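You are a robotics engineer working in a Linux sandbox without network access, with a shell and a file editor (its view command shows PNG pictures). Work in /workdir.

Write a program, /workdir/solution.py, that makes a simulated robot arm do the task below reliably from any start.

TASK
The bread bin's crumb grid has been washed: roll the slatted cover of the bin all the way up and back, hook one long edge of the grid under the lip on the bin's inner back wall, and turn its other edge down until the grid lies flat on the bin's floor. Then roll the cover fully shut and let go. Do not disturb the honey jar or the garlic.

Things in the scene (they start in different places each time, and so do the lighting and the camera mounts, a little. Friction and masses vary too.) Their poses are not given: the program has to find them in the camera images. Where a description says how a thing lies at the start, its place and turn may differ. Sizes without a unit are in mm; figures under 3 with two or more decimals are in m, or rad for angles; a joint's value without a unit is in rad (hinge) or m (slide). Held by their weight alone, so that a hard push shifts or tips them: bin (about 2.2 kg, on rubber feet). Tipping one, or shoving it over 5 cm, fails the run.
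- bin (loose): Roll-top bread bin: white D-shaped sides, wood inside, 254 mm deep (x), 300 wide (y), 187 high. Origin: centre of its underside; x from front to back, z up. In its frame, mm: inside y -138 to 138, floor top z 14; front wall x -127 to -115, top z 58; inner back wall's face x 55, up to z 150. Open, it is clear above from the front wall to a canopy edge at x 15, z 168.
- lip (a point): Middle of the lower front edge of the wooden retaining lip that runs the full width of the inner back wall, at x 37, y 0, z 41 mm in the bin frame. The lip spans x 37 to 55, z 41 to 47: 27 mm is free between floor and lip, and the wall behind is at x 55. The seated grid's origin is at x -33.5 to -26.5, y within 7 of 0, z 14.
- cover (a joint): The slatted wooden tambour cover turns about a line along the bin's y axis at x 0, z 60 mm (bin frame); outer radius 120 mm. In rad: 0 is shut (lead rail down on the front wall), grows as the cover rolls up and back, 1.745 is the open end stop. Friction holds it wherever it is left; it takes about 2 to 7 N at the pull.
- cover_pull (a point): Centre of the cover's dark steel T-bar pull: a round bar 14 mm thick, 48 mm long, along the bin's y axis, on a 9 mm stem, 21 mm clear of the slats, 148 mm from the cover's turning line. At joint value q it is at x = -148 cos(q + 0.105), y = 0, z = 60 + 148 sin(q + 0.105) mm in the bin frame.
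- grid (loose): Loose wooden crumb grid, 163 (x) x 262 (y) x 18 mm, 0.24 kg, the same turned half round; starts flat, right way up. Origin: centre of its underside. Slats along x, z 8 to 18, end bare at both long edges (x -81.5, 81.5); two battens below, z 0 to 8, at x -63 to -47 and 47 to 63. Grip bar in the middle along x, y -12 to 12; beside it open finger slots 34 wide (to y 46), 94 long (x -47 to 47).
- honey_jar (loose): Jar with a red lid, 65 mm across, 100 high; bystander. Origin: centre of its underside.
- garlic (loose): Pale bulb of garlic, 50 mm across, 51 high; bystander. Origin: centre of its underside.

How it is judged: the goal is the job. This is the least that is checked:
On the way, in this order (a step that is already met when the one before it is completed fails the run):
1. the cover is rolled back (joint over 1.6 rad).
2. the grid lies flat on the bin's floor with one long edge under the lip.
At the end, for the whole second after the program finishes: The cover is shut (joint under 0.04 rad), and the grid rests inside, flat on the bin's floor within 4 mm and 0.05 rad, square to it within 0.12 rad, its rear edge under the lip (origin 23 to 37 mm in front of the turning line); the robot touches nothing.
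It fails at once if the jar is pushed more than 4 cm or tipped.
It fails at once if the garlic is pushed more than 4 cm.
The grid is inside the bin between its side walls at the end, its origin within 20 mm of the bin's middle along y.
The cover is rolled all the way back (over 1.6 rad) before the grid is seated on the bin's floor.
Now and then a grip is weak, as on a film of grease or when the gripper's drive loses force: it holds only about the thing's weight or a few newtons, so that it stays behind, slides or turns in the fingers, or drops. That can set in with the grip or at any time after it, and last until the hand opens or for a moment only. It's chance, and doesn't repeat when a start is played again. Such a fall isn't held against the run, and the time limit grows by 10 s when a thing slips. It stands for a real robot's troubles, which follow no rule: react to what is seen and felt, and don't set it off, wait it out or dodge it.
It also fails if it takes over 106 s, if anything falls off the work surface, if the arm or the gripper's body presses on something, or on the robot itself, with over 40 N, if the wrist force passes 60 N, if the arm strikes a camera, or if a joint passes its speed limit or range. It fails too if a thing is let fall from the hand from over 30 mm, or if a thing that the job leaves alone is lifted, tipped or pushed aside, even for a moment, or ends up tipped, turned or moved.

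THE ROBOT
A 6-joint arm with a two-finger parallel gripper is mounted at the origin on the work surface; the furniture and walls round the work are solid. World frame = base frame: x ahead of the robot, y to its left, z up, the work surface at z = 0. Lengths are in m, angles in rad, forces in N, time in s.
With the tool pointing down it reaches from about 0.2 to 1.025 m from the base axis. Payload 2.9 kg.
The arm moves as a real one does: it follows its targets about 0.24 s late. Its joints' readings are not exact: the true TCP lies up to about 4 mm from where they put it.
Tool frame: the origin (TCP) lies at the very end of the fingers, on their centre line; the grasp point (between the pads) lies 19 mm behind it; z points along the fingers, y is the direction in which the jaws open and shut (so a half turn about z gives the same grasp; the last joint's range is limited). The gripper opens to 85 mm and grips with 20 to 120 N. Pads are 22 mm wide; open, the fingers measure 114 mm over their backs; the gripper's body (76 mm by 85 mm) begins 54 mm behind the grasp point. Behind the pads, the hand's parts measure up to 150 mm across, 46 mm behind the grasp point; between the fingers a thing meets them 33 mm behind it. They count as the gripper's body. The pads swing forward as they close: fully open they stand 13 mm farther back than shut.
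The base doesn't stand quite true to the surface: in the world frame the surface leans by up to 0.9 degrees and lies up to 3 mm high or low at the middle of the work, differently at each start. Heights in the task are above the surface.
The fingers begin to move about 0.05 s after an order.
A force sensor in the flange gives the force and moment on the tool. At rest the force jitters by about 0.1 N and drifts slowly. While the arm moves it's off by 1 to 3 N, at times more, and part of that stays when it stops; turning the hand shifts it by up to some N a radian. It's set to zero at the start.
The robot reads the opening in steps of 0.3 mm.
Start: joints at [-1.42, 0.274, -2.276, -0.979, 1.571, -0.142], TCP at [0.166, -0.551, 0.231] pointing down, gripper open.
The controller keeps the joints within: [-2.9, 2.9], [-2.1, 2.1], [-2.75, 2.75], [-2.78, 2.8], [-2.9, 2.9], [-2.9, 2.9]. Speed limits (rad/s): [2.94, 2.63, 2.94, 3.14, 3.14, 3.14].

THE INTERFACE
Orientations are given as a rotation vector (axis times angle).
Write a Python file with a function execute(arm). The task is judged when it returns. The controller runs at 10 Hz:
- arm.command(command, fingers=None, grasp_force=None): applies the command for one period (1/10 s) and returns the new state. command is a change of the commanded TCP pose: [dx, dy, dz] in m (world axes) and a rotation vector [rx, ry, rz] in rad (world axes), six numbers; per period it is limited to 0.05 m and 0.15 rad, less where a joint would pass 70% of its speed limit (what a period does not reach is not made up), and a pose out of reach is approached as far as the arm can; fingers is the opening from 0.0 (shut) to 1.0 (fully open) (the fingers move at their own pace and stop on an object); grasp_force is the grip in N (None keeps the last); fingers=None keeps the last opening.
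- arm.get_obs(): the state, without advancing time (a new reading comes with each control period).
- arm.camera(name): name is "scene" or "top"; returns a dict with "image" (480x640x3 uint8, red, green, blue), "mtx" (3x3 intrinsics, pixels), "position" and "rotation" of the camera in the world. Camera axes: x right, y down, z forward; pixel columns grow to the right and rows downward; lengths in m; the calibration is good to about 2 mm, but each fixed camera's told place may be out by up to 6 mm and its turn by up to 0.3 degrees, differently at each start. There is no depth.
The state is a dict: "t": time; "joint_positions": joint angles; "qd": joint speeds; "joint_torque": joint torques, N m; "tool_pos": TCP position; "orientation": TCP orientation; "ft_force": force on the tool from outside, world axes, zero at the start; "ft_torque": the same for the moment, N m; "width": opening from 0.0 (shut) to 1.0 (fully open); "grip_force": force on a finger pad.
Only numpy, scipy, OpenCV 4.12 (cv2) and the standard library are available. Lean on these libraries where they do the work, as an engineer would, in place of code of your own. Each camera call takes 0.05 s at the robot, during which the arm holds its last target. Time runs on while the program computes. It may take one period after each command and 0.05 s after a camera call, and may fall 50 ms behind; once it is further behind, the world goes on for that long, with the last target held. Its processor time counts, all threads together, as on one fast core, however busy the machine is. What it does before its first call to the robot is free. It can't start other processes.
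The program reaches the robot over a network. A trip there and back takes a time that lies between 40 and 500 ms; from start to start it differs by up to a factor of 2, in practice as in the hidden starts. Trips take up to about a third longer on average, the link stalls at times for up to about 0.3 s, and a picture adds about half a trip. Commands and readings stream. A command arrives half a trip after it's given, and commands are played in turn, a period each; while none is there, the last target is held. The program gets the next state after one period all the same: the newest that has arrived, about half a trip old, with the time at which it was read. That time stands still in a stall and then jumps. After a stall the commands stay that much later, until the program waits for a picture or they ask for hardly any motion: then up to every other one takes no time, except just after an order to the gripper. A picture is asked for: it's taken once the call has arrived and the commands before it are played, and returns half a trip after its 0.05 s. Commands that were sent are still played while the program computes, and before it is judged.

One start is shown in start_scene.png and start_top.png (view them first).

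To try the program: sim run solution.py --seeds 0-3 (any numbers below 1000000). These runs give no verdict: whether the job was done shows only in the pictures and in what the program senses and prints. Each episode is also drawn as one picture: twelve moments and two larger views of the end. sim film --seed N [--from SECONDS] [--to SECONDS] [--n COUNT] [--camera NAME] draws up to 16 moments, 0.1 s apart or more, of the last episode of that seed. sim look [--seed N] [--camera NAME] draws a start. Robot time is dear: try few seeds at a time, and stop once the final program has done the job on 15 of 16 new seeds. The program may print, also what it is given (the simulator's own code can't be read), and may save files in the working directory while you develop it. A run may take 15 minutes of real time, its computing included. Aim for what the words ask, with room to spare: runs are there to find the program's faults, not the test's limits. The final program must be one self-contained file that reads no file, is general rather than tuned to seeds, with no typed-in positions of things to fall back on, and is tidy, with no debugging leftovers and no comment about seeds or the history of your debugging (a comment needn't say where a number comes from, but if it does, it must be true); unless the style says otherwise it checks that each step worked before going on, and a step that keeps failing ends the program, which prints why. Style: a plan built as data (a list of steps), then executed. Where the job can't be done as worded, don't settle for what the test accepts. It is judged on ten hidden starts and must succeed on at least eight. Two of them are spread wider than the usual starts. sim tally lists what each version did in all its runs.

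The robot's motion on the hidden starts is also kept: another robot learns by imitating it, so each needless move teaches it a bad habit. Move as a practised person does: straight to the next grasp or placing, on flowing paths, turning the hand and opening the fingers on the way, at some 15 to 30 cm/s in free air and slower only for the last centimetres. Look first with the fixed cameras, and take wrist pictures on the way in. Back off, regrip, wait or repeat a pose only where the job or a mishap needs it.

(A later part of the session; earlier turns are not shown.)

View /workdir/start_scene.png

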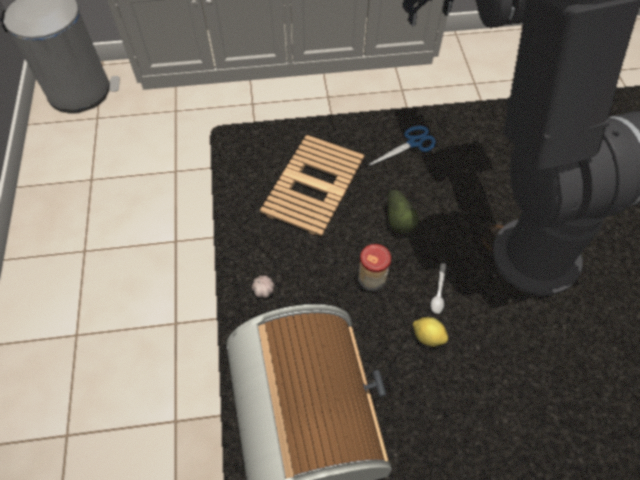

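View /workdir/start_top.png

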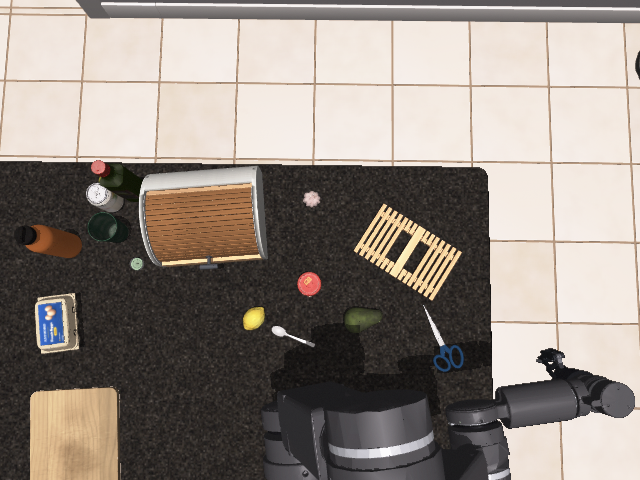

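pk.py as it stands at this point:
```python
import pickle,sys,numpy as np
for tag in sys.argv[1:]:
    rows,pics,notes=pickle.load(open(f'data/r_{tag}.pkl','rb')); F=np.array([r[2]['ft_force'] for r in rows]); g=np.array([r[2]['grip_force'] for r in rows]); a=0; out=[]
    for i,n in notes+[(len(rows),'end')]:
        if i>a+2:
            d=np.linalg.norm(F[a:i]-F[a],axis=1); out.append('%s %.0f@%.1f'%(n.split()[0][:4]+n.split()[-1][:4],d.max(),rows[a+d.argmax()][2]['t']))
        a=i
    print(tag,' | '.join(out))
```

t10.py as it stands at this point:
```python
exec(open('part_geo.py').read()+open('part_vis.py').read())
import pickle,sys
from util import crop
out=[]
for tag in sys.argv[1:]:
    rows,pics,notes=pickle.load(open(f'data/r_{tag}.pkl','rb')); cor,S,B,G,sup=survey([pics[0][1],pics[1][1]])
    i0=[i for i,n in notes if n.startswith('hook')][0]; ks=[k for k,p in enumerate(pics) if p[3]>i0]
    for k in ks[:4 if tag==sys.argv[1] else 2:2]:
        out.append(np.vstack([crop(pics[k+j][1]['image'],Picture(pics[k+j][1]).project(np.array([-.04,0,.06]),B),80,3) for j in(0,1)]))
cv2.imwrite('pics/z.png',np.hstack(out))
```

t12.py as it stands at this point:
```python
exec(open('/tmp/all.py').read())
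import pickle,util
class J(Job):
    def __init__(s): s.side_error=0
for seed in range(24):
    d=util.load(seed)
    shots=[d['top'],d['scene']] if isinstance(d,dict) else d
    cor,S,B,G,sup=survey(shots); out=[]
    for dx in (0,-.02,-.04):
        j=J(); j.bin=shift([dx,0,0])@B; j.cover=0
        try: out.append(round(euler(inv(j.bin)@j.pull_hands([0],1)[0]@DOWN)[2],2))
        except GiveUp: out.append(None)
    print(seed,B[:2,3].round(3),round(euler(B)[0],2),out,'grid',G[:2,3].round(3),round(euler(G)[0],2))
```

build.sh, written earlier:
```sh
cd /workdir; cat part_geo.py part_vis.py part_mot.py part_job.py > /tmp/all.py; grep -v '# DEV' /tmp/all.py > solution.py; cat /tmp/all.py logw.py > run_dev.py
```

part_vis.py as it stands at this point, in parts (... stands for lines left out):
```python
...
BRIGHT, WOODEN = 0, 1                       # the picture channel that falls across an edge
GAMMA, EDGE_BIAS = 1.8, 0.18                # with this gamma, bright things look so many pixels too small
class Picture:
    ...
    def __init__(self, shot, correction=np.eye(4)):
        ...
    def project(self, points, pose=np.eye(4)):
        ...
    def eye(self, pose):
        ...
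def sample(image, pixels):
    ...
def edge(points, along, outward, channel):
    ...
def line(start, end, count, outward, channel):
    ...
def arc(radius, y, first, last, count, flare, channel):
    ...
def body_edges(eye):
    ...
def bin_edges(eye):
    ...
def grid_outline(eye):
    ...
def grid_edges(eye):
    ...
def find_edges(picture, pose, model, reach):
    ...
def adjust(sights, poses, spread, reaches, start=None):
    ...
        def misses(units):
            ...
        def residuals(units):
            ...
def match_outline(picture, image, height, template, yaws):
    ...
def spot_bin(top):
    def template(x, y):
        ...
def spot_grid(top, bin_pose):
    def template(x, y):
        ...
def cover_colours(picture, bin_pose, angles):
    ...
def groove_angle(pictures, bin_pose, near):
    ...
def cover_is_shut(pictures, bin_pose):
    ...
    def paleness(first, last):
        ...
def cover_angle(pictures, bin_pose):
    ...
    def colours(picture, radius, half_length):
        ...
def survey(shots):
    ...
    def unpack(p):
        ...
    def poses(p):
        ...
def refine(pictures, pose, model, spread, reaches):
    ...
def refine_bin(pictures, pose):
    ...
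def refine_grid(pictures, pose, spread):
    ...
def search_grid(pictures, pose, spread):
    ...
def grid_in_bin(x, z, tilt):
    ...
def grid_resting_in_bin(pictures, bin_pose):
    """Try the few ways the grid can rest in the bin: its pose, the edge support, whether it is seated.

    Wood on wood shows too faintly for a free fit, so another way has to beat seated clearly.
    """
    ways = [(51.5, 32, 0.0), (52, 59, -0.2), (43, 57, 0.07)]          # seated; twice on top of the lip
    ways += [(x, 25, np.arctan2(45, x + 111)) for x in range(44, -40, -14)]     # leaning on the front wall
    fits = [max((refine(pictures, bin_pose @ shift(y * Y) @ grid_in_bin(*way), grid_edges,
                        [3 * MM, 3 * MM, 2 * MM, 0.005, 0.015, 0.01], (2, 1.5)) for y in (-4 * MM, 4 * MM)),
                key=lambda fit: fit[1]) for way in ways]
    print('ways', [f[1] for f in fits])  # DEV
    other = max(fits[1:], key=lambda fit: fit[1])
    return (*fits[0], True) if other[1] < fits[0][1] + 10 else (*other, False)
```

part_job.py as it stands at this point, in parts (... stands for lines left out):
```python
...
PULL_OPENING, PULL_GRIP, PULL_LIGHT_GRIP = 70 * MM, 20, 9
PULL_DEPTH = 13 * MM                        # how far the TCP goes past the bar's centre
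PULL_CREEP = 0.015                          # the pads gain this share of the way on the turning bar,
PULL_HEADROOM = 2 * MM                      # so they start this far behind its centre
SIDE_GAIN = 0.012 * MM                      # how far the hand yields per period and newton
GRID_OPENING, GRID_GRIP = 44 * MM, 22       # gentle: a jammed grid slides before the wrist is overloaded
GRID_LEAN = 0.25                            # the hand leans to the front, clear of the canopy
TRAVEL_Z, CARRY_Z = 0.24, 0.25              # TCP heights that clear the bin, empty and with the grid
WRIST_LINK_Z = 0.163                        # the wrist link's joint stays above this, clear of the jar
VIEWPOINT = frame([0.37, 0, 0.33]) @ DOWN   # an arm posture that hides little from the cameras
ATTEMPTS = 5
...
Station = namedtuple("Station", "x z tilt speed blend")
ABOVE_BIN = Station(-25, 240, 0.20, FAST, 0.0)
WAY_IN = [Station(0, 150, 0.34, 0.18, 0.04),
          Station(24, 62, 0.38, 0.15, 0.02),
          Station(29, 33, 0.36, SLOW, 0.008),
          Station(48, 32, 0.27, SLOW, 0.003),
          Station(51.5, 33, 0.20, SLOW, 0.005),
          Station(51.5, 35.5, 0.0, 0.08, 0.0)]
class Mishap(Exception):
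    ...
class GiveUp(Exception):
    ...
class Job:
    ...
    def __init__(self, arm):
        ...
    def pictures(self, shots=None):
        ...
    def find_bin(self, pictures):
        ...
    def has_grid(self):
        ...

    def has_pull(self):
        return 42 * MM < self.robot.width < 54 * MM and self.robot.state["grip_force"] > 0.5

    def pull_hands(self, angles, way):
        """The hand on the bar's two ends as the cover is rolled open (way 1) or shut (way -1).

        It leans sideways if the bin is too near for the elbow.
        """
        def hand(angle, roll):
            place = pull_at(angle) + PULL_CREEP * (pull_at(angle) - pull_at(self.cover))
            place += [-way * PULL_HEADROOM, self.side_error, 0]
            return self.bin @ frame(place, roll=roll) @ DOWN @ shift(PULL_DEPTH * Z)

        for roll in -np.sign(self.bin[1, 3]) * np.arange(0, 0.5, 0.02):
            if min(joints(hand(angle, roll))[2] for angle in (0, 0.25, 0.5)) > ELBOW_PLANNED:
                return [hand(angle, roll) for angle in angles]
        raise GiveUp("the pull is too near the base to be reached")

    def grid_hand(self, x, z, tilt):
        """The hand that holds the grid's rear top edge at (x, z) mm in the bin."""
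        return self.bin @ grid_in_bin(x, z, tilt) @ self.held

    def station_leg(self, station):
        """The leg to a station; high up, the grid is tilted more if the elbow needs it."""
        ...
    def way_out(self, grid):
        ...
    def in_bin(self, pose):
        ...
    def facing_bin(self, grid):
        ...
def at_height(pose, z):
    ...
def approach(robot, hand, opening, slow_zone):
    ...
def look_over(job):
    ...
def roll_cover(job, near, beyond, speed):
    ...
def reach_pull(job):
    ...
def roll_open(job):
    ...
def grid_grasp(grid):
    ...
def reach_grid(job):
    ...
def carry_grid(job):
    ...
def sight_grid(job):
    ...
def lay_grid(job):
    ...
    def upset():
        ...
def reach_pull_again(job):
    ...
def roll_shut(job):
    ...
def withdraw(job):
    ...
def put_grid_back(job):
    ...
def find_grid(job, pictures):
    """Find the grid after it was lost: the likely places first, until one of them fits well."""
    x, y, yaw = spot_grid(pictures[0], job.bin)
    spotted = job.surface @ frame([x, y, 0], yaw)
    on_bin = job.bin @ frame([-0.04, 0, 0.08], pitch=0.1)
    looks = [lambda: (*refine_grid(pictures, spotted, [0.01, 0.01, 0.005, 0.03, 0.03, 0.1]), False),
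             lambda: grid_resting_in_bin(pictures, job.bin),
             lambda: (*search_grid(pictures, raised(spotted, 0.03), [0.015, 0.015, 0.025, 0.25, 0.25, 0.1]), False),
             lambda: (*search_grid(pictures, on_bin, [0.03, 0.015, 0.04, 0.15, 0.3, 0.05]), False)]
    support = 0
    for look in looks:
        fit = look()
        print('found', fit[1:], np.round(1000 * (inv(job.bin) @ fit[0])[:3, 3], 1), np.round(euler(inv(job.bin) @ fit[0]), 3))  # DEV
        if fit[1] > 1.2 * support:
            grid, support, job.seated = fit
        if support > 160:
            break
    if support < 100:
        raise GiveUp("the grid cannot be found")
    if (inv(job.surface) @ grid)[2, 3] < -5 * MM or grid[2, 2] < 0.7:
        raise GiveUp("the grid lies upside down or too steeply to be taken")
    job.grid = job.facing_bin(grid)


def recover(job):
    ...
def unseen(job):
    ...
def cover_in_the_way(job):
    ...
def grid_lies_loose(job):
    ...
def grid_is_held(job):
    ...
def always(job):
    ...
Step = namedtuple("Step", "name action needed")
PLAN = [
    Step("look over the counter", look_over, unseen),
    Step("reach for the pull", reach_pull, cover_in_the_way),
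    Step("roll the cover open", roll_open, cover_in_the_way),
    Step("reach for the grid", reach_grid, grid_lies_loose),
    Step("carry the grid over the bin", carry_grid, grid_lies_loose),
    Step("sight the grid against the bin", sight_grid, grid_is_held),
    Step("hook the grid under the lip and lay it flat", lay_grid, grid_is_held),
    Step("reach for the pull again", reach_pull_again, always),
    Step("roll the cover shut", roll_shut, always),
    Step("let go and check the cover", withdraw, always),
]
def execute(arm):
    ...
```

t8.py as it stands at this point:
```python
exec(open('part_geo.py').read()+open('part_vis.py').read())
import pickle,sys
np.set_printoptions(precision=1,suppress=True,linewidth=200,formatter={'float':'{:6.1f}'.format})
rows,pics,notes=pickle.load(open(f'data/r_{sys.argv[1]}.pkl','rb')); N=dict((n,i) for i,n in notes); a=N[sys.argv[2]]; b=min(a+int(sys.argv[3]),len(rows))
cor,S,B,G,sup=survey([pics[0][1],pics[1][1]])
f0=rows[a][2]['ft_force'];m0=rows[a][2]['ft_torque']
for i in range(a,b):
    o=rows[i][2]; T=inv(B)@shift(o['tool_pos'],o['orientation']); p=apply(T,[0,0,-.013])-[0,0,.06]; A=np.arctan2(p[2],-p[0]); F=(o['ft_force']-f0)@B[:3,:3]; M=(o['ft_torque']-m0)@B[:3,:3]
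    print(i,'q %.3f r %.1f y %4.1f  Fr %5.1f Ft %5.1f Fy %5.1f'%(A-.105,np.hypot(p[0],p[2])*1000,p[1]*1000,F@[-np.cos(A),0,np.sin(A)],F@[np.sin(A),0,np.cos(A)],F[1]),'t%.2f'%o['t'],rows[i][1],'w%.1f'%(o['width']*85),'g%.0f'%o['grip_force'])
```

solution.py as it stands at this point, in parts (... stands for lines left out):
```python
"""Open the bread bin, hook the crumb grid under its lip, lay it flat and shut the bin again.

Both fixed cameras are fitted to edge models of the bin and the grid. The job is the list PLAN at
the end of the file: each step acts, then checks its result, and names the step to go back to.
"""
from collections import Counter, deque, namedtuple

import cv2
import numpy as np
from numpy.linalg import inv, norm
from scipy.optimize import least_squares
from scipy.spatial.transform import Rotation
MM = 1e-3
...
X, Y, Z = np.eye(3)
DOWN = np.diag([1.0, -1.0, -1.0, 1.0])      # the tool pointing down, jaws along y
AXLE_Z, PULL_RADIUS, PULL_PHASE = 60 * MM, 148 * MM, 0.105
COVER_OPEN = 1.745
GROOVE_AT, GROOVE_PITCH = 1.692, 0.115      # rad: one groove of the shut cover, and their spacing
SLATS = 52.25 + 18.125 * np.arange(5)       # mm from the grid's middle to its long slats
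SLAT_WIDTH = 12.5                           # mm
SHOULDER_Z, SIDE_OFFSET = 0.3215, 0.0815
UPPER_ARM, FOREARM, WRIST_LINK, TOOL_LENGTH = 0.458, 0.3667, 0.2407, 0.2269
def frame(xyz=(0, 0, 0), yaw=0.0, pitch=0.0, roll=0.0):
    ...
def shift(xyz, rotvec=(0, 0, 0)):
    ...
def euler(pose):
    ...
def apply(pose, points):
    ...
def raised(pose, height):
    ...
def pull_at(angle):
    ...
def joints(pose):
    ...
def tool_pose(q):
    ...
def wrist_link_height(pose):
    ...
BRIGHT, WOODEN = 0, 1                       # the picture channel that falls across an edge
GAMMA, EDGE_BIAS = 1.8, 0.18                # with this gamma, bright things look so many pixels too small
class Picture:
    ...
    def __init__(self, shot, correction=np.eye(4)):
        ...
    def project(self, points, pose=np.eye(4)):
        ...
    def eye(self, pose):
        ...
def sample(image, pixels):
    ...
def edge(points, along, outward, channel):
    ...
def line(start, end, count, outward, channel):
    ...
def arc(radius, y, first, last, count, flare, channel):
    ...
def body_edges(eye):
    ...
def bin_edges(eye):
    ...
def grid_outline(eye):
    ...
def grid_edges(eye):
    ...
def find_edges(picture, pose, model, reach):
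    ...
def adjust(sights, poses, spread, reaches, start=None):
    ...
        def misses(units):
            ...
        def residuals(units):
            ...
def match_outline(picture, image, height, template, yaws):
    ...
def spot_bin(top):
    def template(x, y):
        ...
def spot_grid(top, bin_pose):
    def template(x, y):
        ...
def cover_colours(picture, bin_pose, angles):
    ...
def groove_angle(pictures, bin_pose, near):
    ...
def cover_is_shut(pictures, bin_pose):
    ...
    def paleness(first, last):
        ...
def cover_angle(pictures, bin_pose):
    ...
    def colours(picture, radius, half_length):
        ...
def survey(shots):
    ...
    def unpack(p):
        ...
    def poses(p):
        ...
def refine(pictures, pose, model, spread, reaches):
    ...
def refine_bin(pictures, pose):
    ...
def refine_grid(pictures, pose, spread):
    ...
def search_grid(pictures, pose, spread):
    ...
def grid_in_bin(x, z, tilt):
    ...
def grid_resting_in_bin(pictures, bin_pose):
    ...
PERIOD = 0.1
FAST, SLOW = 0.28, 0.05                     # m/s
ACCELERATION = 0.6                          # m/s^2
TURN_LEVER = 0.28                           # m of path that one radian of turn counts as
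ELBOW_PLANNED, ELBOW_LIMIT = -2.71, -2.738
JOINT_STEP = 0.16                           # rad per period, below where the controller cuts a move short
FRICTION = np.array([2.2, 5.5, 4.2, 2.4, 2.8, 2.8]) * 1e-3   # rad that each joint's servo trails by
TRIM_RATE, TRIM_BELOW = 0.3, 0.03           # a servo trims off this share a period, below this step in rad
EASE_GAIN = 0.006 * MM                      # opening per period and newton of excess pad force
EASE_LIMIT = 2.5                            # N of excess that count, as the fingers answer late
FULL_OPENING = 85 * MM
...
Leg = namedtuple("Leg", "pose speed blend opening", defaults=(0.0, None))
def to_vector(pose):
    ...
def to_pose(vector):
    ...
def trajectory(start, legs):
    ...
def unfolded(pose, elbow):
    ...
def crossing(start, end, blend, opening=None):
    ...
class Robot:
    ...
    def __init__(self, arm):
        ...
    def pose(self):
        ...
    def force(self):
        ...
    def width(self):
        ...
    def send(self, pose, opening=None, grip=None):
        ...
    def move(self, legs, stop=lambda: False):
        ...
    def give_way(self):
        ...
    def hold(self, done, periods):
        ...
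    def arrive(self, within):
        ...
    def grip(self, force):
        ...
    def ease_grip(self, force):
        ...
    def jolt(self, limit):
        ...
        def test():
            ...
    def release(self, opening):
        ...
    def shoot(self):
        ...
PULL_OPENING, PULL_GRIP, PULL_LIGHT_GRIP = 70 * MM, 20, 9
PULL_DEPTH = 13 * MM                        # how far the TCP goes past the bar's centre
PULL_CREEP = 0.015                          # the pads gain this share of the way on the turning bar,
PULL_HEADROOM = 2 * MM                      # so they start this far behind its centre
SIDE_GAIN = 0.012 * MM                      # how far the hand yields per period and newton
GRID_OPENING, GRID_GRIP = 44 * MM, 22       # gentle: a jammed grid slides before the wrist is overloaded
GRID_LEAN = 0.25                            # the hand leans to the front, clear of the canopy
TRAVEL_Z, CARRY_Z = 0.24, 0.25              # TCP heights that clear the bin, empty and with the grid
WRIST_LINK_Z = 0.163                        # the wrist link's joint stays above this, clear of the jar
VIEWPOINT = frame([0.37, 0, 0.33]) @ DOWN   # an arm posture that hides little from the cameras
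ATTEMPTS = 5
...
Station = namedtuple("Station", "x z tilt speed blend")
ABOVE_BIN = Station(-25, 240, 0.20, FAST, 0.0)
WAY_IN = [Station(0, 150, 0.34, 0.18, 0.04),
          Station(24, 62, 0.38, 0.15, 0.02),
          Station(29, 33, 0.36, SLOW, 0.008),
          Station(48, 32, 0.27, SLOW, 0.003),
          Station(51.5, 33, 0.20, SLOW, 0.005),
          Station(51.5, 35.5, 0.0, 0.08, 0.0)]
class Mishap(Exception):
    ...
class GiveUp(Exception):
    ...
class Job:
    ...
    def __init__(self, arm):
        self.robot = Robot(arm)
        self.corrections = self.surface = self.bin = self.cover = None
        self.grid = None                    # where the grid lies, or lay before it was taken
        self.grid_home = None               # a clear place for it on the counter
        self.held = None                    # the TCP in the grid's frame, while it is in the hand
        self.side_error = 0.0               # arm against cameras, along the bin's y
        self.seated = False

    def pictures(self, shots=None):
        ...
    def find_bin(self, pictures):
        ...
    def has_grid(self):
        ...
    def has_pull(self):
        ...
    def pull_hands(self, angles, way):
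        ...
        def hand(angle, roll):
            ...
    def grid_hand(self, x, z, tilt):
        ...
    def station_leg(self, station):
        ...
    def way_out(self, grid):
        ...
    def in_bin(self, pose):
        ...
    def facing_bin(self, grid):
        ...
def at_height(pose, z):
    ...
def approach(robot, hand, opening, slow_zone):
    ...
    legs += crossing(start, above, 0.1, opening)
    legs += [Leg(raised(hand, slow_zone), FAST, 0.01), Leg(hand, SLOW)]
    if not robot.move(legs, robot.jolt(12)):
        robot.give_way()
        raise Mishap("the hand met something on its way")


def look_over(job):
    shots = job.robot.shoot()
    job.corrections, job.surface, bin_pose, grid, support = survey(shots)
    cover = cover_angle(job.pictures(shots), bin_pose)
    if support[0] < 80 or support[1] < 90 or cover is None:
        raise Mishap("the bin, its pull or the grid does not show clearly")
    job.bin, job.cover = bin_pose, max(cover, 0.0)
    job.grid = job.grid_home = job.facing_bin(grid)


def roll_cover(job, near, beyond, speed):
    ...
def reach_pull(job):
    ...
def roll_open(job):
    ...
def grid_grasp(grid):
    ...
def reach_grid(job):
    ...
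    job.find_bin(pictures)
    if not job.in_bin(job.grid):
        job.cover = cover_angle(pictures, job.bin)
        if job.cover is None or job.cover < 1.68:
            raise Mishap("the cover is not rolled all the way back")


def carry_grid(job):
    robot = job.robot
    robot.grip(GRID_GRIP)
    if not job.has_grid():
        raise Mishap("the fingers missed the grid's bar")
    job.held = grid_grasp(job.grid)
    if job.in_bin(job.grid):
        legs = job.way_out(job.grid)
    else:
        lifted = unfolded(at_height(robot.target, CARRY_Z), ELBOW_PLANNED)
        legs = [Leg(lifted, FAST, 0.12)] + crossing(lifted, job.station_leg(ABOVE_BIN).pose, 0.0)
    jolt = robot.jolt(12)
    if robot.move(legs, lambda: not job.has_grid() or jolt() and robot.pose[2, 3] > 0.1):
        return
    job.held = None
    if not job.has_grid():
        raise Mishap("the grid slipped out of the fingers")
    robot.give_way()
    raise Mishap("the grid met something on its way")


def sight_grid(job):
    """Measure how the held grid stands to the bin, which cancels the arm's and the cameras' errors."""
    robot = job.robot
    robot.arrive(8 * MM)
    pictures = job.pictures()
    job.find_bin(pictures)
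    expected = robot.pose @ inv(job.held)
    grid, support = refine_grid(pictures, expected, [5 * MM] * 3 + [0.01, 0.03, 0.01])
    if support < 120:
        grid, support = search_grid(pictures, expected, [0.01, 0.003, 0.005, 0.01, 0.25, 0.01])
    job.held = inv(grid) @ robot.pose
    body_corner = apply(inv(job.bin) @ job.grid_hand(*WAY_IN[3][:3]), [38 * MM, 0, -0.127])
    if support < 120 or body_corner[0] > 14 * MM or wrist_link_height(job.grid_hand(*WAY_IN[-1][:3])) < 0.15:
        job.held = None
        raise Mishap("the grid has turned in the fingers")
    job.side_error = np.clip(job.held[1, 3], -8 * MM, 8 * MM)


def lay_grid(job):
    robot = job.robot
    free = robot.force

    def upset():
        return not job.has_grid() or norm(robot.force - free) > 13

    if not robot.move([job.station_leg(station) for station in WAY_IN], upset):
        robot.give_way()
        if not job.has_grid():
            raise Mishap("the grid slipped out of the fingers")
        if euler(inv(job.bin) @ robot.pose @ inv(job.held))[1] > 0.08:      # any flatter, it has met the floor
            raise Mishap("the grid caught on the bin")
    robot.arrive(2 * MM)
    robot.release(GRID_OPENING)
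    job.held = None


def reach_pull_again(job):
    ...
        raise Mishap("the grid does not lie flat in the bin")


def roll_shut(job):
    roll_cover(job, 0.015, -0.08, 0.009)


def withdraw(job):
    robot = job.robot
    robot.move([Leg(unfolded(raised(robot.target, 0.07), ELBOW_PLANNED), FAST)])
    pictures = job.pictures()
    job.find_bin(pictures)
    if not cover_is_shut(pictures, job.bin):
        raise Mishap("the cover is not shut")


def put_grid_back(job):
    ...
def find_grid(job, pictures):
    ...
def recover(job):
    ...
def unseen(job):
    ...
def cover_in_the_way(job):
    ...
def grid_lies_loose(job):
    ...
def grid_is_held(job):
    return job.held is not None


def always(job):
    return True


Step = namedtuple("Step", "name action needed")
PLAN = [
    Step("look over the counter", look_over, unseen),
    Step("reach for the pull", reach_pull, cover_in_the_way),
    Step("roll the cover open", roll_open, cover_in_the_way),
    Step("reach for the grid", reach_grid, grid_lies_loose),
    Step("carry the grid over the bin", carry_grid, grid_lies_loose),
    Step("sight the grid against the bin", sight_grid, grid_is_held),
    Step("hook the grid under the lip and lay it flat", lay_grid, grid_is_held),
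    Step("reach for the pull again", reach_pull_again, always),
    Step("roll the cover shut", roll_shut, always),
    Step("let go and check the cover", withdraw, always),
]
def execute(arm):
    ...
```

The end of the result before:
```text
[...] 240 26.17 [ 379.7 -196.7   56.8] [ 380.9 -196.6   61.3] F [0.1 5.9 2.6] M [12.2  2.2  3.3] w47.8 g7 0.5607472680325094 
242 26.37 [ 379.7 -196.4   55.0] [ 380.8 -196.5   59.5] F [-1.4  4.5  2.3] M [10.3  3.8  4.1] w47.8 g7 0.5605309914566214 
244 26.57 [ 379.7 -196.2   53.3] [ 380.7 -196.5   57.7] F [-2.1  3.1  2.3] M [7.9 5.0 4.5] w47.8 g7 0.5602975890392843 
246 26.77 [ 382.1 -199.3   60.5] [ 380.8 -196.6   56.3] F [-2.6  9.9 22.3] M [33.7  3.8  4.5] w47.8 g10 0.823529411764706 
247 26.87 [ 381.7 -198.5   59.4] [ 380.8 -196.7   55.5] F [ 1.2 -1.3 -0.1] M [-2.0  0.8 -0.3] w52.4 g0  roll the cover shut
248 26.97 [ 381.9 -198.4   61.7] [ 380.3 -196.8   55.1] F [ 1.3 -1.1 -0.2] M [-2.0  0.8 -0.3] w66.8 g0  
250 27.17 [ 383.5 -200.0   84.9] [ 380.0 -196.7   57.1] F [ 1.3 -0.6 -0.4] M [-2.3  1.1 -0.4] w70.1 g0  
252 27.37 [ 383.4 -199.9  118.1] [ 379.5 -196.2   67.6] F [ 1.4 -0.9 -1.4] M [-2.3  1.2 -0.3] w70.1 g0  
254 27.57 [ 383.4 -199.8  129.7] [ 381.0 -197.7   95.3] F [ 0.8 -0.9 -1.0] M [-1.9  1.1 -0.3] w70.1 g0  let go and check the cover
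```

```bash
cd /workdir; sim run run_dev.py --seeds 100-103 | grep -v '^    \. ' | tee /tmp/o.txt; python3 pk.py $(grep TAG /tmp/o.txt | awk '{print $2}')
```

```text
seed 100: ran (31.77 s, 0.71 s of it while the program computed)
  peaks (forces smoothed over 0.04 s; joint_speed as a share of its limit): {'wrist_N': 26.17, 'joint_speed': 0.42}
  printed:
    aside 1.0
    sight 201 [ 3.4 -3.5 -2.5] [ 0.002 -0.008 -0.006]
    ways [75, 51, 43, 40, 37, 28, 34, 32, 25]
    aside -0.2
    shut 0.13915282 0.013311725389681133
    Done: the grid is seated and the cover is shut.
    TAG 3024009
seed 101: ran (32.16 s, 0.44 s of it while the program computed)
  peaks (forces smoothed over 0.04 s; joint_speed as a share of its limit): {'wrist_N': 27.93, 'joint_speed': 0.37}
  printed:
    aside 1.2
    sight 203 [4.  4.3 1.6] [ 0.    -0.005  0.014]
    ways [124, 89, 89, 64, 72, 59, 48, 47, 43]
    aside 1.3
    shut 0.17976701 0.004760664691970292
    Done: the grid is seated and the cover is shut.
    TAG 2818227
seed 102: ran (32.32 s, 0.43 s of it while the program computed)
  peaks (forces smoothed over 0.04 s; joint_speed as a share of its limit): {'wrist_N': 23.29, 'joint_speed': 0.46}
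  printed:
    aside -0.3
    sight 207 [-0.3 -0.3 -0.3] [ 0.004 -0.01  -0.009]
    ways [42, 31, 24, 21, 46, 22, 23, 20, 25]
    aside -0.9
    shut 0.1582399 0.005898478959528882
    Done: the grid is seated and the cover is shut.
    TAG 3275182
seed 103: ran (31.57 s, 0.61 s of it while the program computed)
  peaks (forces smoothed over 0.04 s; joint_speed as a share of its limit): {'wrist_N': 24.91, 'joint_speed': 0.43}
  printed:
    aside 0.8
    sight 181 [ 2.   2.8 -1.3] [ 0.002 -0.003  0.013]
    ways [100, 67, 77, 48, 62, 40, 39, 39, 34]
    aside 0.7
    shut 0.2621355 -0.004102249545710943
    Done: the grid is seated and the cover is shut.
    TAG 2983310
seed 100 drawn, picture: /workdir/pics/film_66_100.png
seed 101 drawn, picture: /workdir/pics/film_66_101.png
seed 102 drawn, picture: /workdir/pics/film_66_102.png
seed 103 drawn, picture: /workdir/pics/film_66_103.png
4 run
3024009 reacpull 5@4.5 | rollopen 18@9.6 | reacgrid 3@12.0 | carrbin 11@14.0 | sighbin 1@17.5 | hookflat 3@22.2 | reacagai 2@24.1 | rollshut 23@29.2 | letcove 1@29.9
2818227 reacpull 7@3.5 | rollopen 19@8.5 | reacgrid 5@12.4 | carrbin 4@16.6 | sighbin 1@16.8 | hookflat 2@21.9 | reacagai 2@22.6 | rollshut 36@26.6 | letcove 1@29.9
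3275182 reacpull 2@2.8 | rollopen 24@9.8 | reacgrid 2@12.8 | carrbin 9@14.4 | sighbin 1@18.1 | hookflat 1@22.7 | reacagai 2@24.7 | rollshut 20@29.7 | letcove 1@30.4
2983310 reacpull 5@3.1 | rollopen 20@7.6 | reacgrid 3@11.1 | carrbin 4@16.1 | sighbin 1@16.4 | hookflat 2@21.7 | reacagai 2@23.1 | rollshut 19@25.3 | letcove 1@29.6
```

```bash
cd /workdir; sed -i 's/if other\[1\] < fits\[0\]\[1\] + 10 else/if other[1] < 1.35 * fits[0][1] + 1 else/; s/1.35 \* fits\[0\]\[1\] + 1 else/1.35 * fits[0][1] else/; s/if other\[1\] < 1.35/if other[1] <= 1.35/' part_vis.py; tail -3 part_vis.py; python3 t10.py 3275182 3024009; sim film --seed 102 --from 21 --to 27 --n 8 --camera top
```

View /workdir/pics/z.png

```text
    return (*fits[0], True) if other[1] <= 1.35 * fits[0][1] else (*other, False)


picture: /workdir/pics/part_2_102.png
```

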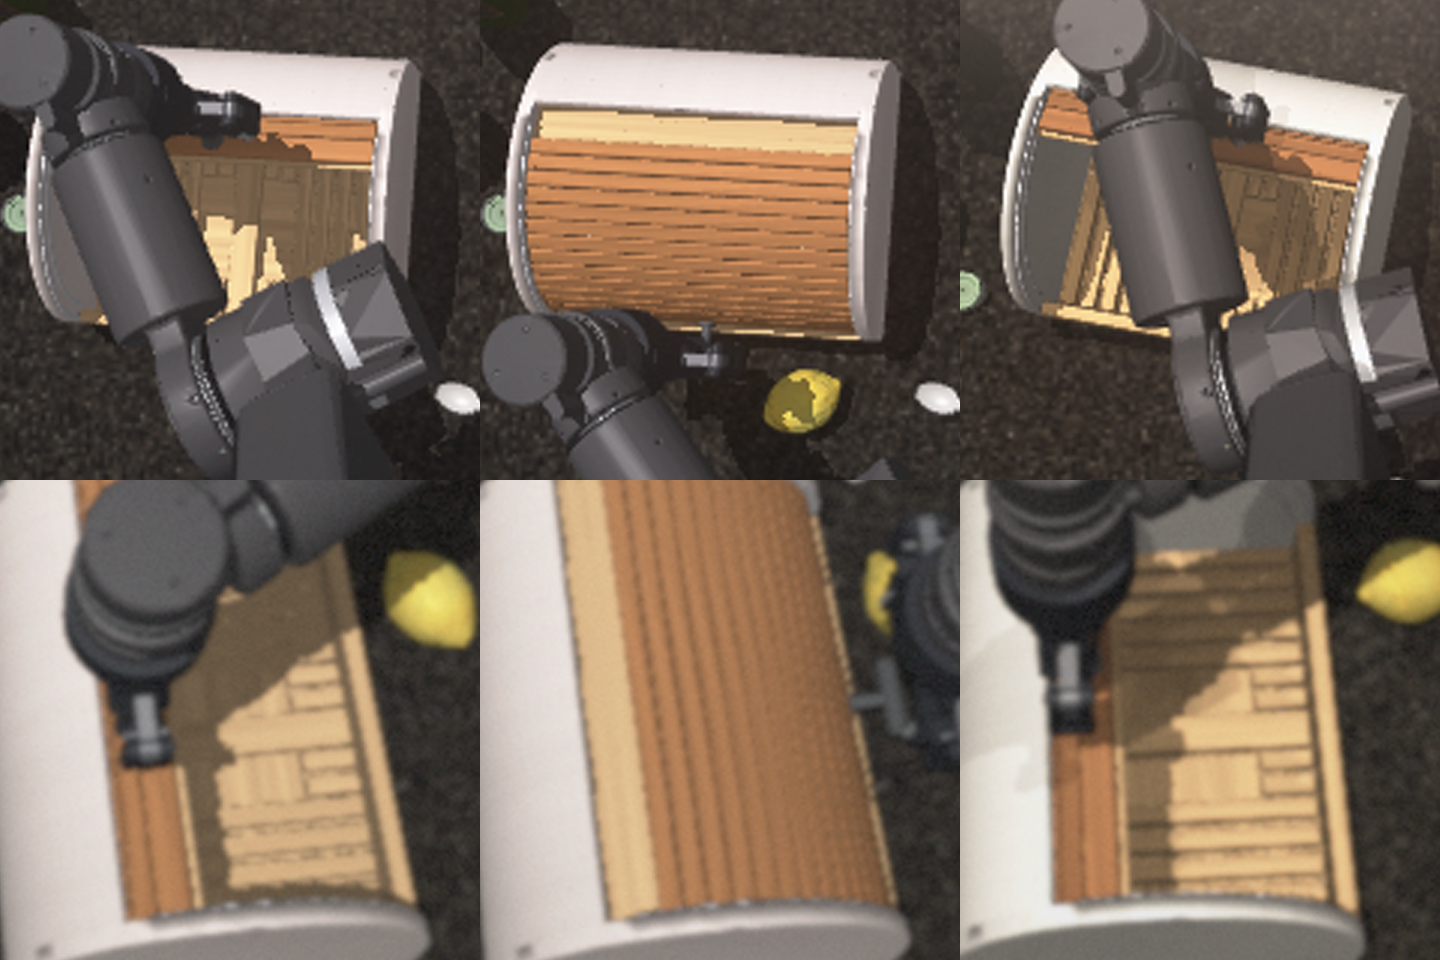

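```bash
cd /workdir; sh build.sh; cat > t14.py <<'E'
exec(open('solution.py').read())
import pickle,glob,util
cv2.setNumThreads(1)
sups=[];emp=[]
for f in sorted(glob.glob('data/r_*')):
    rows,pics,notes=pickle.load(open(f,'rb')); cor,S,B,G,sup=survey([pics[0][1],pics[1][1]]); sups.append(sup)
    if len(pics)>3:
        p=[Picture(pics[2+j][1],cor[j]) for j in(0,1)]; B=refine_bin(p,B); emp.append(grid_resting_in_bin(p,B)[1:])
print(np.min(sups,0),np.median(sups,0)); print(emp)
class A:
    def __init__(s): s.P=tool_pose(np.array([-1.42,0.274,-2.276,-0.979,1.571,-0.142])); s.t=0; s.w=1; s.g=0; s.Q=[]; s.obj=0
    def get_obs(s): return dict(t=s.t,tool_pos=s.P[:3,3].copy(),orientation=Rotation.from_matrix(s.P[:3,:3]).as_rotvec(),ft_force=np.zeros(3),width=s.w,grip_force=s.g)
    def command(s,c,f=None,g=None):
        s.t+=.1; s.P[:3,3]+=c[:3]; s.P[:3,:3]=Rotation.from_rotvec(c[3:]).as_matrix()@s.P[:3,:3]; s.Q.append([*joints(s.P),wrist_link_height(s.P),norm(c[:3]),norm(c[3:])])
        if f is not None:
            if f==0: s.w,s.g=(47.2 if s.w>.7 else 23)/85,22
            elif .53<f<.6: s.g=9
            else: s.w,s.g=f,0
        return s.get_obs()
rng=np.random.default_rng(1); lo=[];hi=[];T=[];bad=0
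for k in range(150):
    sd=rng.choice([-1,1]); a=A(); j=Job(a)
    j.bin=frame([rng.uniform(.42,.63),sd*rng.uniform(.18,.38),0],rng.uniform(-.35,.35)); j.cover=rng.uniform(0,.5)
    j.grid=j.grid_home=j.facing_bin(frame([rng.uniform(.40,.67),-sd*rng.uniform(.12,.4),0],rng.uniform(-3,3)))
    j.pictures=lambda:None; j.find_bin=lambda p:None
    cover_angle=lambda p,b:1.745; refine_grid=lambda p,e,s:(e,200); grid_resting_in_bin=lambda p,b:(None,100,True); cover_is_shut=lambda p,b:True
    try:
        for st in PLAN[1:]: st.action(j)
    except Exception as e: bad+=1; print(st.name,repr(e),j.bin[:2,3].round(3),euler(j.bin)[0].round(2),j.grid[:2,3].round(3)); continue
    lo.append(np.min(a.Q,0)); hi.append(np.max(a.Q,0)); T.append(a.t)
print(bad,np.min(lo,0).round(3),np.max(hi,0).round(3),max(T))
E
python3 t14.py
```

```text
[119 148 101 103] [135. 148. 127. 148.]
[(42, True), (42, True), (34, False), (40, True), (37, True), (53, True), (34, True), (33, True), (39, True), (30, True), (36, True), (37, True), (47, True), (38, True), (43, True), (34, True), (36, True), (37, True), (40, True), (43, True), (33, True)]
reach for the pull GiveUp('the pull is too near the base to be reached') [ 0.458 -0.259] -0.35 [0.514 0.15 ]
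reach for the pull GiveUp('the pull is too near the base to be reached') [0.513 0.222] 0.28 [ 0.482 -0.4  ]
reach for the pull GiveUp('the pull is too near the base to be reached') [ 0.424 -0.196] -0.2 [0.525 0.368]
reach for the pull GiveUp('the pull is too near the base to be reached') [ 0.445 -0.203] -0.02 [0.571 0.293]
reach for the pull GiveUp('the pull is too near the base to be reached') [ 0.428 -0.198] -0.2 [0.596 0.363]
reach for the pull GiveUp('the pull is too near the base to be reached') [ 0.508 -0.233] -0.34 [0.611 0.126]
reach for the pull GiveUp('the pull is too near the base to be reached') [0.467 0.199] 0.29 [ 0.448 -0.35 ]
reach for the pull GiveUp('the pull is too near the base to be reached') [ 0.525 -0.188] -0.28 [0.631 0.241]
reach for the pull GiveUp('the pull is too near the base to be reached') [ 0.425 -0.182] -0.12 [0.614 0.228]
reach for the pull GiveUp('the pull is too near the base to be reached') [0.493 0.218] 0.32 [ 0.525 -0.194]
reach for the pull GiveUp('the pull is too near the base to be reached') [0.473 0.225] 0.34 [ 0.544 -0.137]
reach for the pull GiveUp('the pull is too near the base to be reached') [ 0.505 -0.235] -0.31 [0.57 0.4 ]
12 [-1.417 -0.308 -2.744 -2.667  1.156 -2.347  0.168  0.     0.   ] [ 0.754  1.374 -1.702 -0.426  1.968  2.376  0.526  0.032  0.096] 30.400000000000162
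```

```bash
cd /workdir; python3 - <<'E'
s=open('part_job.py').read()
a=s.index("        It leans sideways if"); b=s.index("    def grid_hand")
s=s[:a]+'''        If the bin is too near for the elbow, it leans sideways and at last a little toward the bin.
        """
        def hand(angle, lean):
            place = pull_at(angle) + PULL_CREEP * (pull_at(angle) - pull_at(self.cover))
            place += [-way * PULL_HEADROOM, self.side_error, 0]
            pose = frame(place, pitch=0.45 * max(lean - 0.2, 0), roll=-np.sign(self.bin[1, 3]) * lean)
            return self.bin @ pose @ DOWN @ shift(PULL_DEPTH * Z)

        for lean in np.arange(0, 0.45, 0.02):
            if min(joints(hand(angle, lean))[2] for angle in (0, 0.25, 0.5)) > ELBOW_LIMIT + 0.008:
                return [hand(angle, lean) for angle in angles]
        raise GiveUp("the pull is too near the base to be reached")

'''+s[b:]
s=s.replace('''        if support > 160:
            break
    if support < 100:''','''        if support > (70 if job.seated else 160):   # a seated grid shows only faintly
            break
    if support < (70 if job.seated else 100):''')
open('part_job.py','w').write(s)
E
sh build.sh; python3 t14.py | tail -8; python3 t12.py | sed 's/np.float64//g' | cut -c1-60
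```

```text
[(42, True), (42, True), (34, False), (40, True), (37, True), (53, True), (34, True), (33, True), (39, True), (30, True), (36, True), (37, True), (47, True), (38, True), (43, True), (34, True), (36, True), (37, True), (40, True), (43, True), (33, True)]
reach for the pull GiveUp('the pull is too near the base to be reached') [ 0.424 -0.196] -0.2 [0.525 0.368]
reach for the pull GiveUp('the pull is too near the base to be reached') [ 0.428 -0.198] -0.2 [0.596 0.363]
reach for the pull GiveUp('the pull is too near the base to be reached') [0.467 0.199] 0.29 [ 0.448 -0.35 ]
reach for the pull GiveUp('the pull is too near the base to be reached') [ 0.425 -0.182] -0.12 [0.614 0.228]
reach for the pull GiveUp('the pull is too near the base to be reached') [0.493 0.218] 0.32 [ 0.525 -0.194]
reach for the pull GiveUp('the pull is too near the base to be reached') [0.473 0.225] 0.34 [ 0.544 -0.137]
6 [-1.417 -0.323 -2.744 -2.667  1.252 -2.604  0.168  0.     0.   ] [ 0.754  1.374 -1.702 -0.42   1.913  2.376  0.526  0.032  0.092] 30.30000000000016
0 [0.46 0.29] -0.2 [(0.0), (-0.04), (-0.12)] grid [ 0.588 -0
1 [ 0.534 -0.306] 0.18 [(0.0), (0.0), (0.0)] grid [0.577 0.3
2 [0.5   0.246] -0.16 [(0.0), (-0.08), (-0.18)] grid [ 0.553
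3 [ 0.566 -0.306] 0.03 [(-0.0), (-0.0), (-0.0)] grid [0.584 
4 [0.525 0.216] -0.17 [(0.0), (-0.02), (-0.14)] grid [ 0.538
5 [ 0.547 -0.321] -0.09 [(0.0), (0.0), (0.0)] grid [0.557 0.
6 [0.538 0.221] -0.05 [(-0.0), (-0.02), (-0.16)] grid [ 0.54
7 [ 0.548 -0.226] -0.11 [(-0.0), (0.06), (0.22)] grid [0.551
8 [0.489 0.266] 0.11 [(-0.12), (-0.24), (-0.3)] grid [ 0.468
9 [ 0.525 -0.328] 0.11 [(0.0), (0.0), (0.0)] grid [0.46 0.21
10 [0.53  0.269] -0.14 [(-0.0), (-0.0), (-0.0)] grid [ 0.518
11 [0.489 0.233] -0.19 [(-0.06), (-0.14), (-0.22)] grid [ 0.
12 [ 0.528 -0.22 ] -0.13 [(0.14), (0.26), (0.32)] grid [0.60
13 [ 0.545 -0.33 ] -0.1 [(-0.0), (-0.0), (-0.0)] grid [0.57 
14 [ 0.497 -0.205] 0.15 [(0.16), (0.24), (0.3)] grid [0.475 
15 [0.443 0.26 ] -0.18 [(-0.16), (-0.22), (-0.26)] grid [ 0.
16 [ 0.505 -0.238] -0.06 [(0.14), (0.24), (0.3)] grid [0.567
17 [0.585 0.227] -0.05 [(-0.0), (-0.0), (-0.0)] grid [ 0.623
18 [ 0.524 -0.281] -0.17 [(-0.0), (-0.0), (0.16)] grid [0.55
19 [ 0.523 -0.323] -0.17 [(-0.0), (-0.0), (-0.0)] grid [0.55
20 [ 0.57  -0.233] 0.01 [(0.0), (0.0), (0.0)] grid [0.452 0.
21 [0.573 0.254] -0.16 [(0.0), (0.0), (0.0)] grid [ 0.552 -0
22 [ 0.537 -0.288] 0.06 [(0.0), (0.0), (0.0)] grid [0.553 0.
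23 [0.509 0.234] -0.16 [(-0.0), (-0.08), (-0.18)] grid [ 0.4
```

```bash
cd /workdir; sed 's/for lean in np.arange(0, 0.45, 0.02):/for lean in np.arange(0.36, 0.45, 0.02):/' run_dev.py > run_exp.py; sim run run_exp.py --seeds 14 | grep -v '^    \. '; python3 pk.py 2884540; python3 -m pyflakes solution.py; awk 'length>120' solution.py; python3 - <<'E'
import re,collections
s=open('/workdir/solution.py').read()
c=collections.Counter(re.findall(r'[A-Za-z_]\w*',s))
print([n for n in re.findall(r'def (\w+)',s)+re.findall(r'\b[A-Z][A-Z_]+\b',s) if c[n]==1])
E
```

```text
seed 14: ran (32.35 s, 0.63 s of it while the program computed)
  peaks (forces smoothed over 0.04 s; joint_speed as a share of its limit): {'wrist_N': 41.11, 'joint_speed': 0.46}
  printed:
    aside -0.5
    sight 135 [-4.3  6.8  0.6] [ 0.001  0.008 -0.001]
    ways [68, 52, 42, 38, 32, 34, 27, 31, 24]
    aside 2.1
    shut 0.10451758 -0.005054007581049209
    Done: the grid is seated and the cover is shut.
    TAG 2884540
seed 14 drawn, picture: /workdir/pics/film_67_14.png
1 run
2884540 reacpull 2@3.4 | rollopen 20@8.0 | reacgrid 2@11.3 | carrbin 4@13.8 | sighbin 1@17.0 | hookflat 2@22.1 | reacagai 2@23.0 | rollshut 39@26.1 | letcove 2@30.3
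['execute', 'INTER_LINEAR']
```

```bash
cd /workdir; python3 - <<'E'
s=open('part_job.py').read()
s=s.replace('''        grid, support = search_grid(pictures, expected, [0.01, 0.003, 0.005, 0.01, 0.25, 0.01])
''','''        turned = search_grid(pictures, expected, [0.01, 0.003, 0.005, 0.01, 0.25, 0.01])
        grid, support = max((grid, support), turned, key=lambda fit: fit[1])
''').replace("if support < 120 or body_corner","if support < 85 or body_corner")
s=s.replace('''def lay_grid(job):
''','''def lay_grid(job):
    """Lower the grid tilted, slide its rear edge under the lip, turn it flat and let go."""
''').replace('''def carry_grid(job):
''','''def carry_grid(job):
    """Grip the grid's bar and bring the grid to its station above the bin."""
''').replace('''def withdraw(job):
''','''def withdraw(job):
    """Lift the hand off the pull and check that the cover is shut."""
''').replace('''def look_over(job):
''','''def look_over(job):
    """Find the bin, its cover's angle and the grid with the two fixed cameras."""
''').replace('''Step = namedtuple("Step", "name action needed")''','''# After a mishap the plan is read again from the top, skipping the steps that are no longer needed.
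Step = namedtuple("Step", "name action needed")''')
s=s.replace("self.grid = None                    # where the grid lies, or lay before it was taken","self.grid = None                    # where the grid was last seen at rest")
open('part_job.py','w').write(s)
s=open('part_geo.py').read()
s=s.replace("the end of the file: each step acts, then checks its result, and names the step to go back to.","the end of the file. Steps are checked by feel or by sight; after a mishap the scene is looked at\nagain and the steps still needed are redone. The jar and the garlic are avoided by height.")
open('part_geo.py','w').write(s)
E
sh build.sh; sed -i -e :a -e '/^\n*$/{$d;N;ba' -e '}' solution.py; grep -n -i 'seed\|DEV\|print' solution.py; sed -n '/the job$/,$p' solution.py | head -150; sim run solution.py --seeds 200-203
```

```text
999:                print("Done: the grid is seated and the cover is shut.")
1002:                print(f"{job.robot.state['t']:.1f} s, {step.name}: {mishap}")
1008:        print(f"Giving up: {reason}.")
# ---------------------------------------------------------------------------- the job

PULL_OPENING, PULL_GRIP, PULL_LIGHT_GRIP = 70 * MM, 20, 9
PULL_DEPTH = 13 * MM                        # how far the TCP goes past the bar's centre
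PULL_CREEP = 0.015                          # the pads gain this share of the way on the turning bar,
PULL_HEADROOM = 2 * MM                      # so they start this far behind its centre
SIDE_GAIN = 0.012 * MM                      # how far the hand yields per period and newton
GRID_OPENING, GRID_GRIP = 44 * MM, 22       # gentle: a jammed grid slides before the wrist is overloaded
GRID_LEAN = 0.25                            # the hand leans to the front, clear of the canopy
TRAVEL_Z, CARRY_Z = 0.24, 0.25              # TCP heights that clear the bin, empty and with the grid
WRIST_LINK_Z = 0.163                        # the wrist link's joint stays above this, clear of the jar
VIEWPOINT = frame([0.37, 0, 0.33]) @ DOWN   # an arm posture that hides little from the cameras
ATTEMPTS = 5

# The grid's way in: x and z of its rear top edge in the bin (mm), its tilt, the speed, the rounding.
Station = namedtuple("Station", "x z tilt speed blend")
ABOVE_BIN = Station(-25, 240, 0.20, FAST, 0.0)
WAY_IN = [Station(0, 150, 0.34, 0.18, 0.04),
          Station(24, 62, 0.38, 0.15, 0.02),
          Station(29, 33, 0.36, SLOW, 0.008),
          Station(48, 32, 0.27, SLOW, 0.003),
          Station(51.5, 33, 0.20, SLOW, 0.005),
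          Station(51.5, 35.5, 0.0, 0.08, 0.0)]


class Mishap(Exception):
    """A step did not work; the job can be picked up again after a fresh look."""


class GiveUp(Exception):
    """The job cannot be finished."""


class Job:
    """The robot and what is known about the scene."""

    def __init__(self, arm):
        self.robot = Robot(arm)
        self.corrections = self.surface = self.bin = self.cover = None
        self.grid = None                    # where the grid was last seen at rest
        self.grid_home = None               # a clear place for it on the counter
        self.held = None                    # the TCP in the grid's frame, while it is in the hand
        self.side_error = 0.0               # arm against cameras, along the bin's y
        self.seated = False

    def pictures(self, shots=None):
        return [Picture(shot, c) for shot, c in zip(shots or self.robot.shoot(), self.corrections)]

    def find_bin(self, pictures):
        pose = refine_bin(pictures, self.bin)
        if pose is None:
            raise Mishap("the bin is not where it was")
        self.bin = pose

    def has_grid(self):
        return 17 * MM < self.robot.width < 30 * MM

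    def has_pull(self):
        return 42 * MM < self.robot.width < 54 * MM and self.robot.state["grip_force"] > 0.5

    def pull_hands(self, angles, way):
        """The hand on the bar's two ends as the cover is rolled open (way 1) or shut (way -1).

        If the bin is too near for the elbow, it leans sideways and at last a little toward the bin.
        """
        def hand(angle, lean):
            place = pull_at(angle) + PULL_CREEP * (pull_at(angle) - pull_at(self.cover))
            place += [-way * PULL_HEADROOM, self.side_error, 0]
            pose = frame(place, pitch=0.45 * max(lean - 0.2, 0), roll=-np.sign(self.bin[1, 3]) * lean)
            return self.bin @ pose @ DOWN @ shift(PULL_DEPTH * Z)

        for lean in np.arange(0, 0.45, 0.02):
            if min(joints(hand(angle, lean))[2] for angle in (0, 0.25, 0.5)) > ELBOW_LIMIT + 0.008:
                return [hand(angle, lean) for angle in angles]
        raise GiveUp("the pull is too near the base to be reached")

    def grid_hand(self, x, z, tilt):
        """The hand that holds the grid's rear top edge at (x, z) mm in the bin."""
        return self.bin @ grid_in_bin(x, z, tilt) @ self.held

    def station_leg(self, station):
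        """The leg to a station; high up, the grid is tilted more if the elbow needs it."""
        for extra in np.arange(0, 0.3 if station.z > 50 else 0.01, 0.02):
            hand = self.grid_hand(station.x, station.z, station.tilt + extra)
            if joints(hand)[2] > ELBOW_PLANNED:
                break
        return Leg(hand, station.speed, station.blend)

    def way_out(self, grid):
        """Legs that take the held grid from a pose in the bin back along the way in."""
        x, _, z = apply(inv(self.bin) @ grid, [81.5 * MM, 0, 18 * MM]) / MM
        hooked = z < 45 and x > 30
        stations = [s for s in WAY_IN[3::-1] if s.z > z + 10 or hooked and s.x < x]
        return [self.station_leg(s) for s in stations + [ABOVE_BIN]]

    def in_bin(self, pose):
        x, y, z = (inv(self.bin) @ pose)[:3, 3]
        return abs(x) < 0.14 and abs(y) < 0.05 and z < 0.19

    def facing_bin(self, grid):
        """Of the grid's two equal turns, the one nearer to the bin's."""
        return grid if grid[:3, 0] @ self.bin[:3, 0] >= 0 else grid @ frame(yaw=np.pi)


def at_height(pose, z):
    return raised(pose, z - pose[2, 3])


def approach(robot, hand, opening, slow_zone):
    """Rise clear of the bin, cross over with the fingers opening, and come down to `hand`."""
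    start, legs = robot.target, []
    above = unfolded(at_height(hand, max(TRAVEL_Z, hand[2, 3] + 0.035)), ELBOW_PLANNED)
    if start[2, 3] < TRAVEL_Z - 0.02:
        start = at_height(start, TRAVEL_Z)
        legs.append(Leg(start, FAST, 0.5 * (TRAVEL_Z - robot.target[2, 3])))
    legs += crossing(start, above, 0.1, opening)
    legs += [Leg(raised(hand, slow_zone), FAST, 0.01), Leg(hand, SLOW)]
    if not robot.move(legs, robot.jolt(12)):
        robot.give_way()
        raise Mishap("the hand met something on its way")


def look_over(job):
    """Find the bin, its cover's angle and the grid with the two fixed cameras."""
    shots = job.robot.shoot()
    job.corrections, job.surface, bin_pose, grid, support = survey(shots)
    cover = cover_angle(job.pictures(shots), bin_pose)
    if support[0] < 80 or support[1] < 90 or cover is None:
        raise Mishap("the bin, its pull or the grid does not show clearly")
    job.bin, job.cover = bin_pose, max(cover, 0.0)
    job.grid = job.grid_home = job.facing_bin(grid)


def roll_cover(job, near, beyond, speed):
    """Pinch the pull, roll the cover briskly to `near`, go on at `speed` until its stop is felt, let go.

    The pinch is light and the hand yields sideways, so that the stiff arm does not wrench the bin.
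    """
    robot = job.robot
    free = robot.force
    robot.grip(PULL_GRIP)
    if not job.has_pull():
        raise Mishap("the fingers missed the pull")
    robot.ease_grip(PULL_LIGHT_GRIP)
    way = np.sign(beyond - near)
    angles = np.linspace(job.cover, near, 16)[1:] if way * (near - job.cover) > 0 else []
    *sweep, at_near, at_beyond = job.pull_hands([*angles, near, beyond], way)
    path = trajectory(robot.target, [Leg(hand, 0.1, 0.02) for hand in sweep] + [Leg(at_beyond, speed)])
    onward, sideways = (at_beyond - at_near)[:3, 3] / norm((at_beyond - at_near)[:3, 3]), job.bin[:3, 1]
    aside, efforts = 0.0, []
seed 200: ran (31.82 s, 0.68 s of it while the program computed)
  peaks (forces smoothed over 0.04 s; joint_speed as a share of its limit): {'wrist_N': 21.29, 'joint_speed': 0.45}
  printed:
    Done: the grid is seated and the cover is shut.
seed 201: ran (33.23 s, 0.49 s of it while the program computed)
  peaks (forces smoothed over 0.04 s; joint_speed as a share of its limit): {'wrist_N': 25.09, 'joint_speed': 0.4}
  printed:
    Done: the grid is seated and the cover is shut.
seed 202: ran (30.08 s, 0.5 s of it while the program computed)
  peaks (forces smoothed over 0.04 s; joint_speed as a share of its limit): {'wrist_N': 28.6, 'joint_speed': 0.42}
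  printed:
    Done: the grid is seated and the cover is shut.
seed 203: ran (30.51 s, 0.61 s of it while the program computed)
  peaks (forces smoothed over 0.04 s; joint_speed as a share of its limit): {'wrist_N': 26.19, 'joint_speed': 0.39}
  printed:
    Done: the grid is seated and the cover is shut.
seed 200 drawn, picture: /workdir/pics/film_71_200.png
seed 201 drawn, picture: /workdir/pics/film_71_201.png
seed 202 drawn, picture: /workdir/pics/film_71_202.png
seed 203 drawn, picture: /workdir/pics/film_71_203.png
4 run
```

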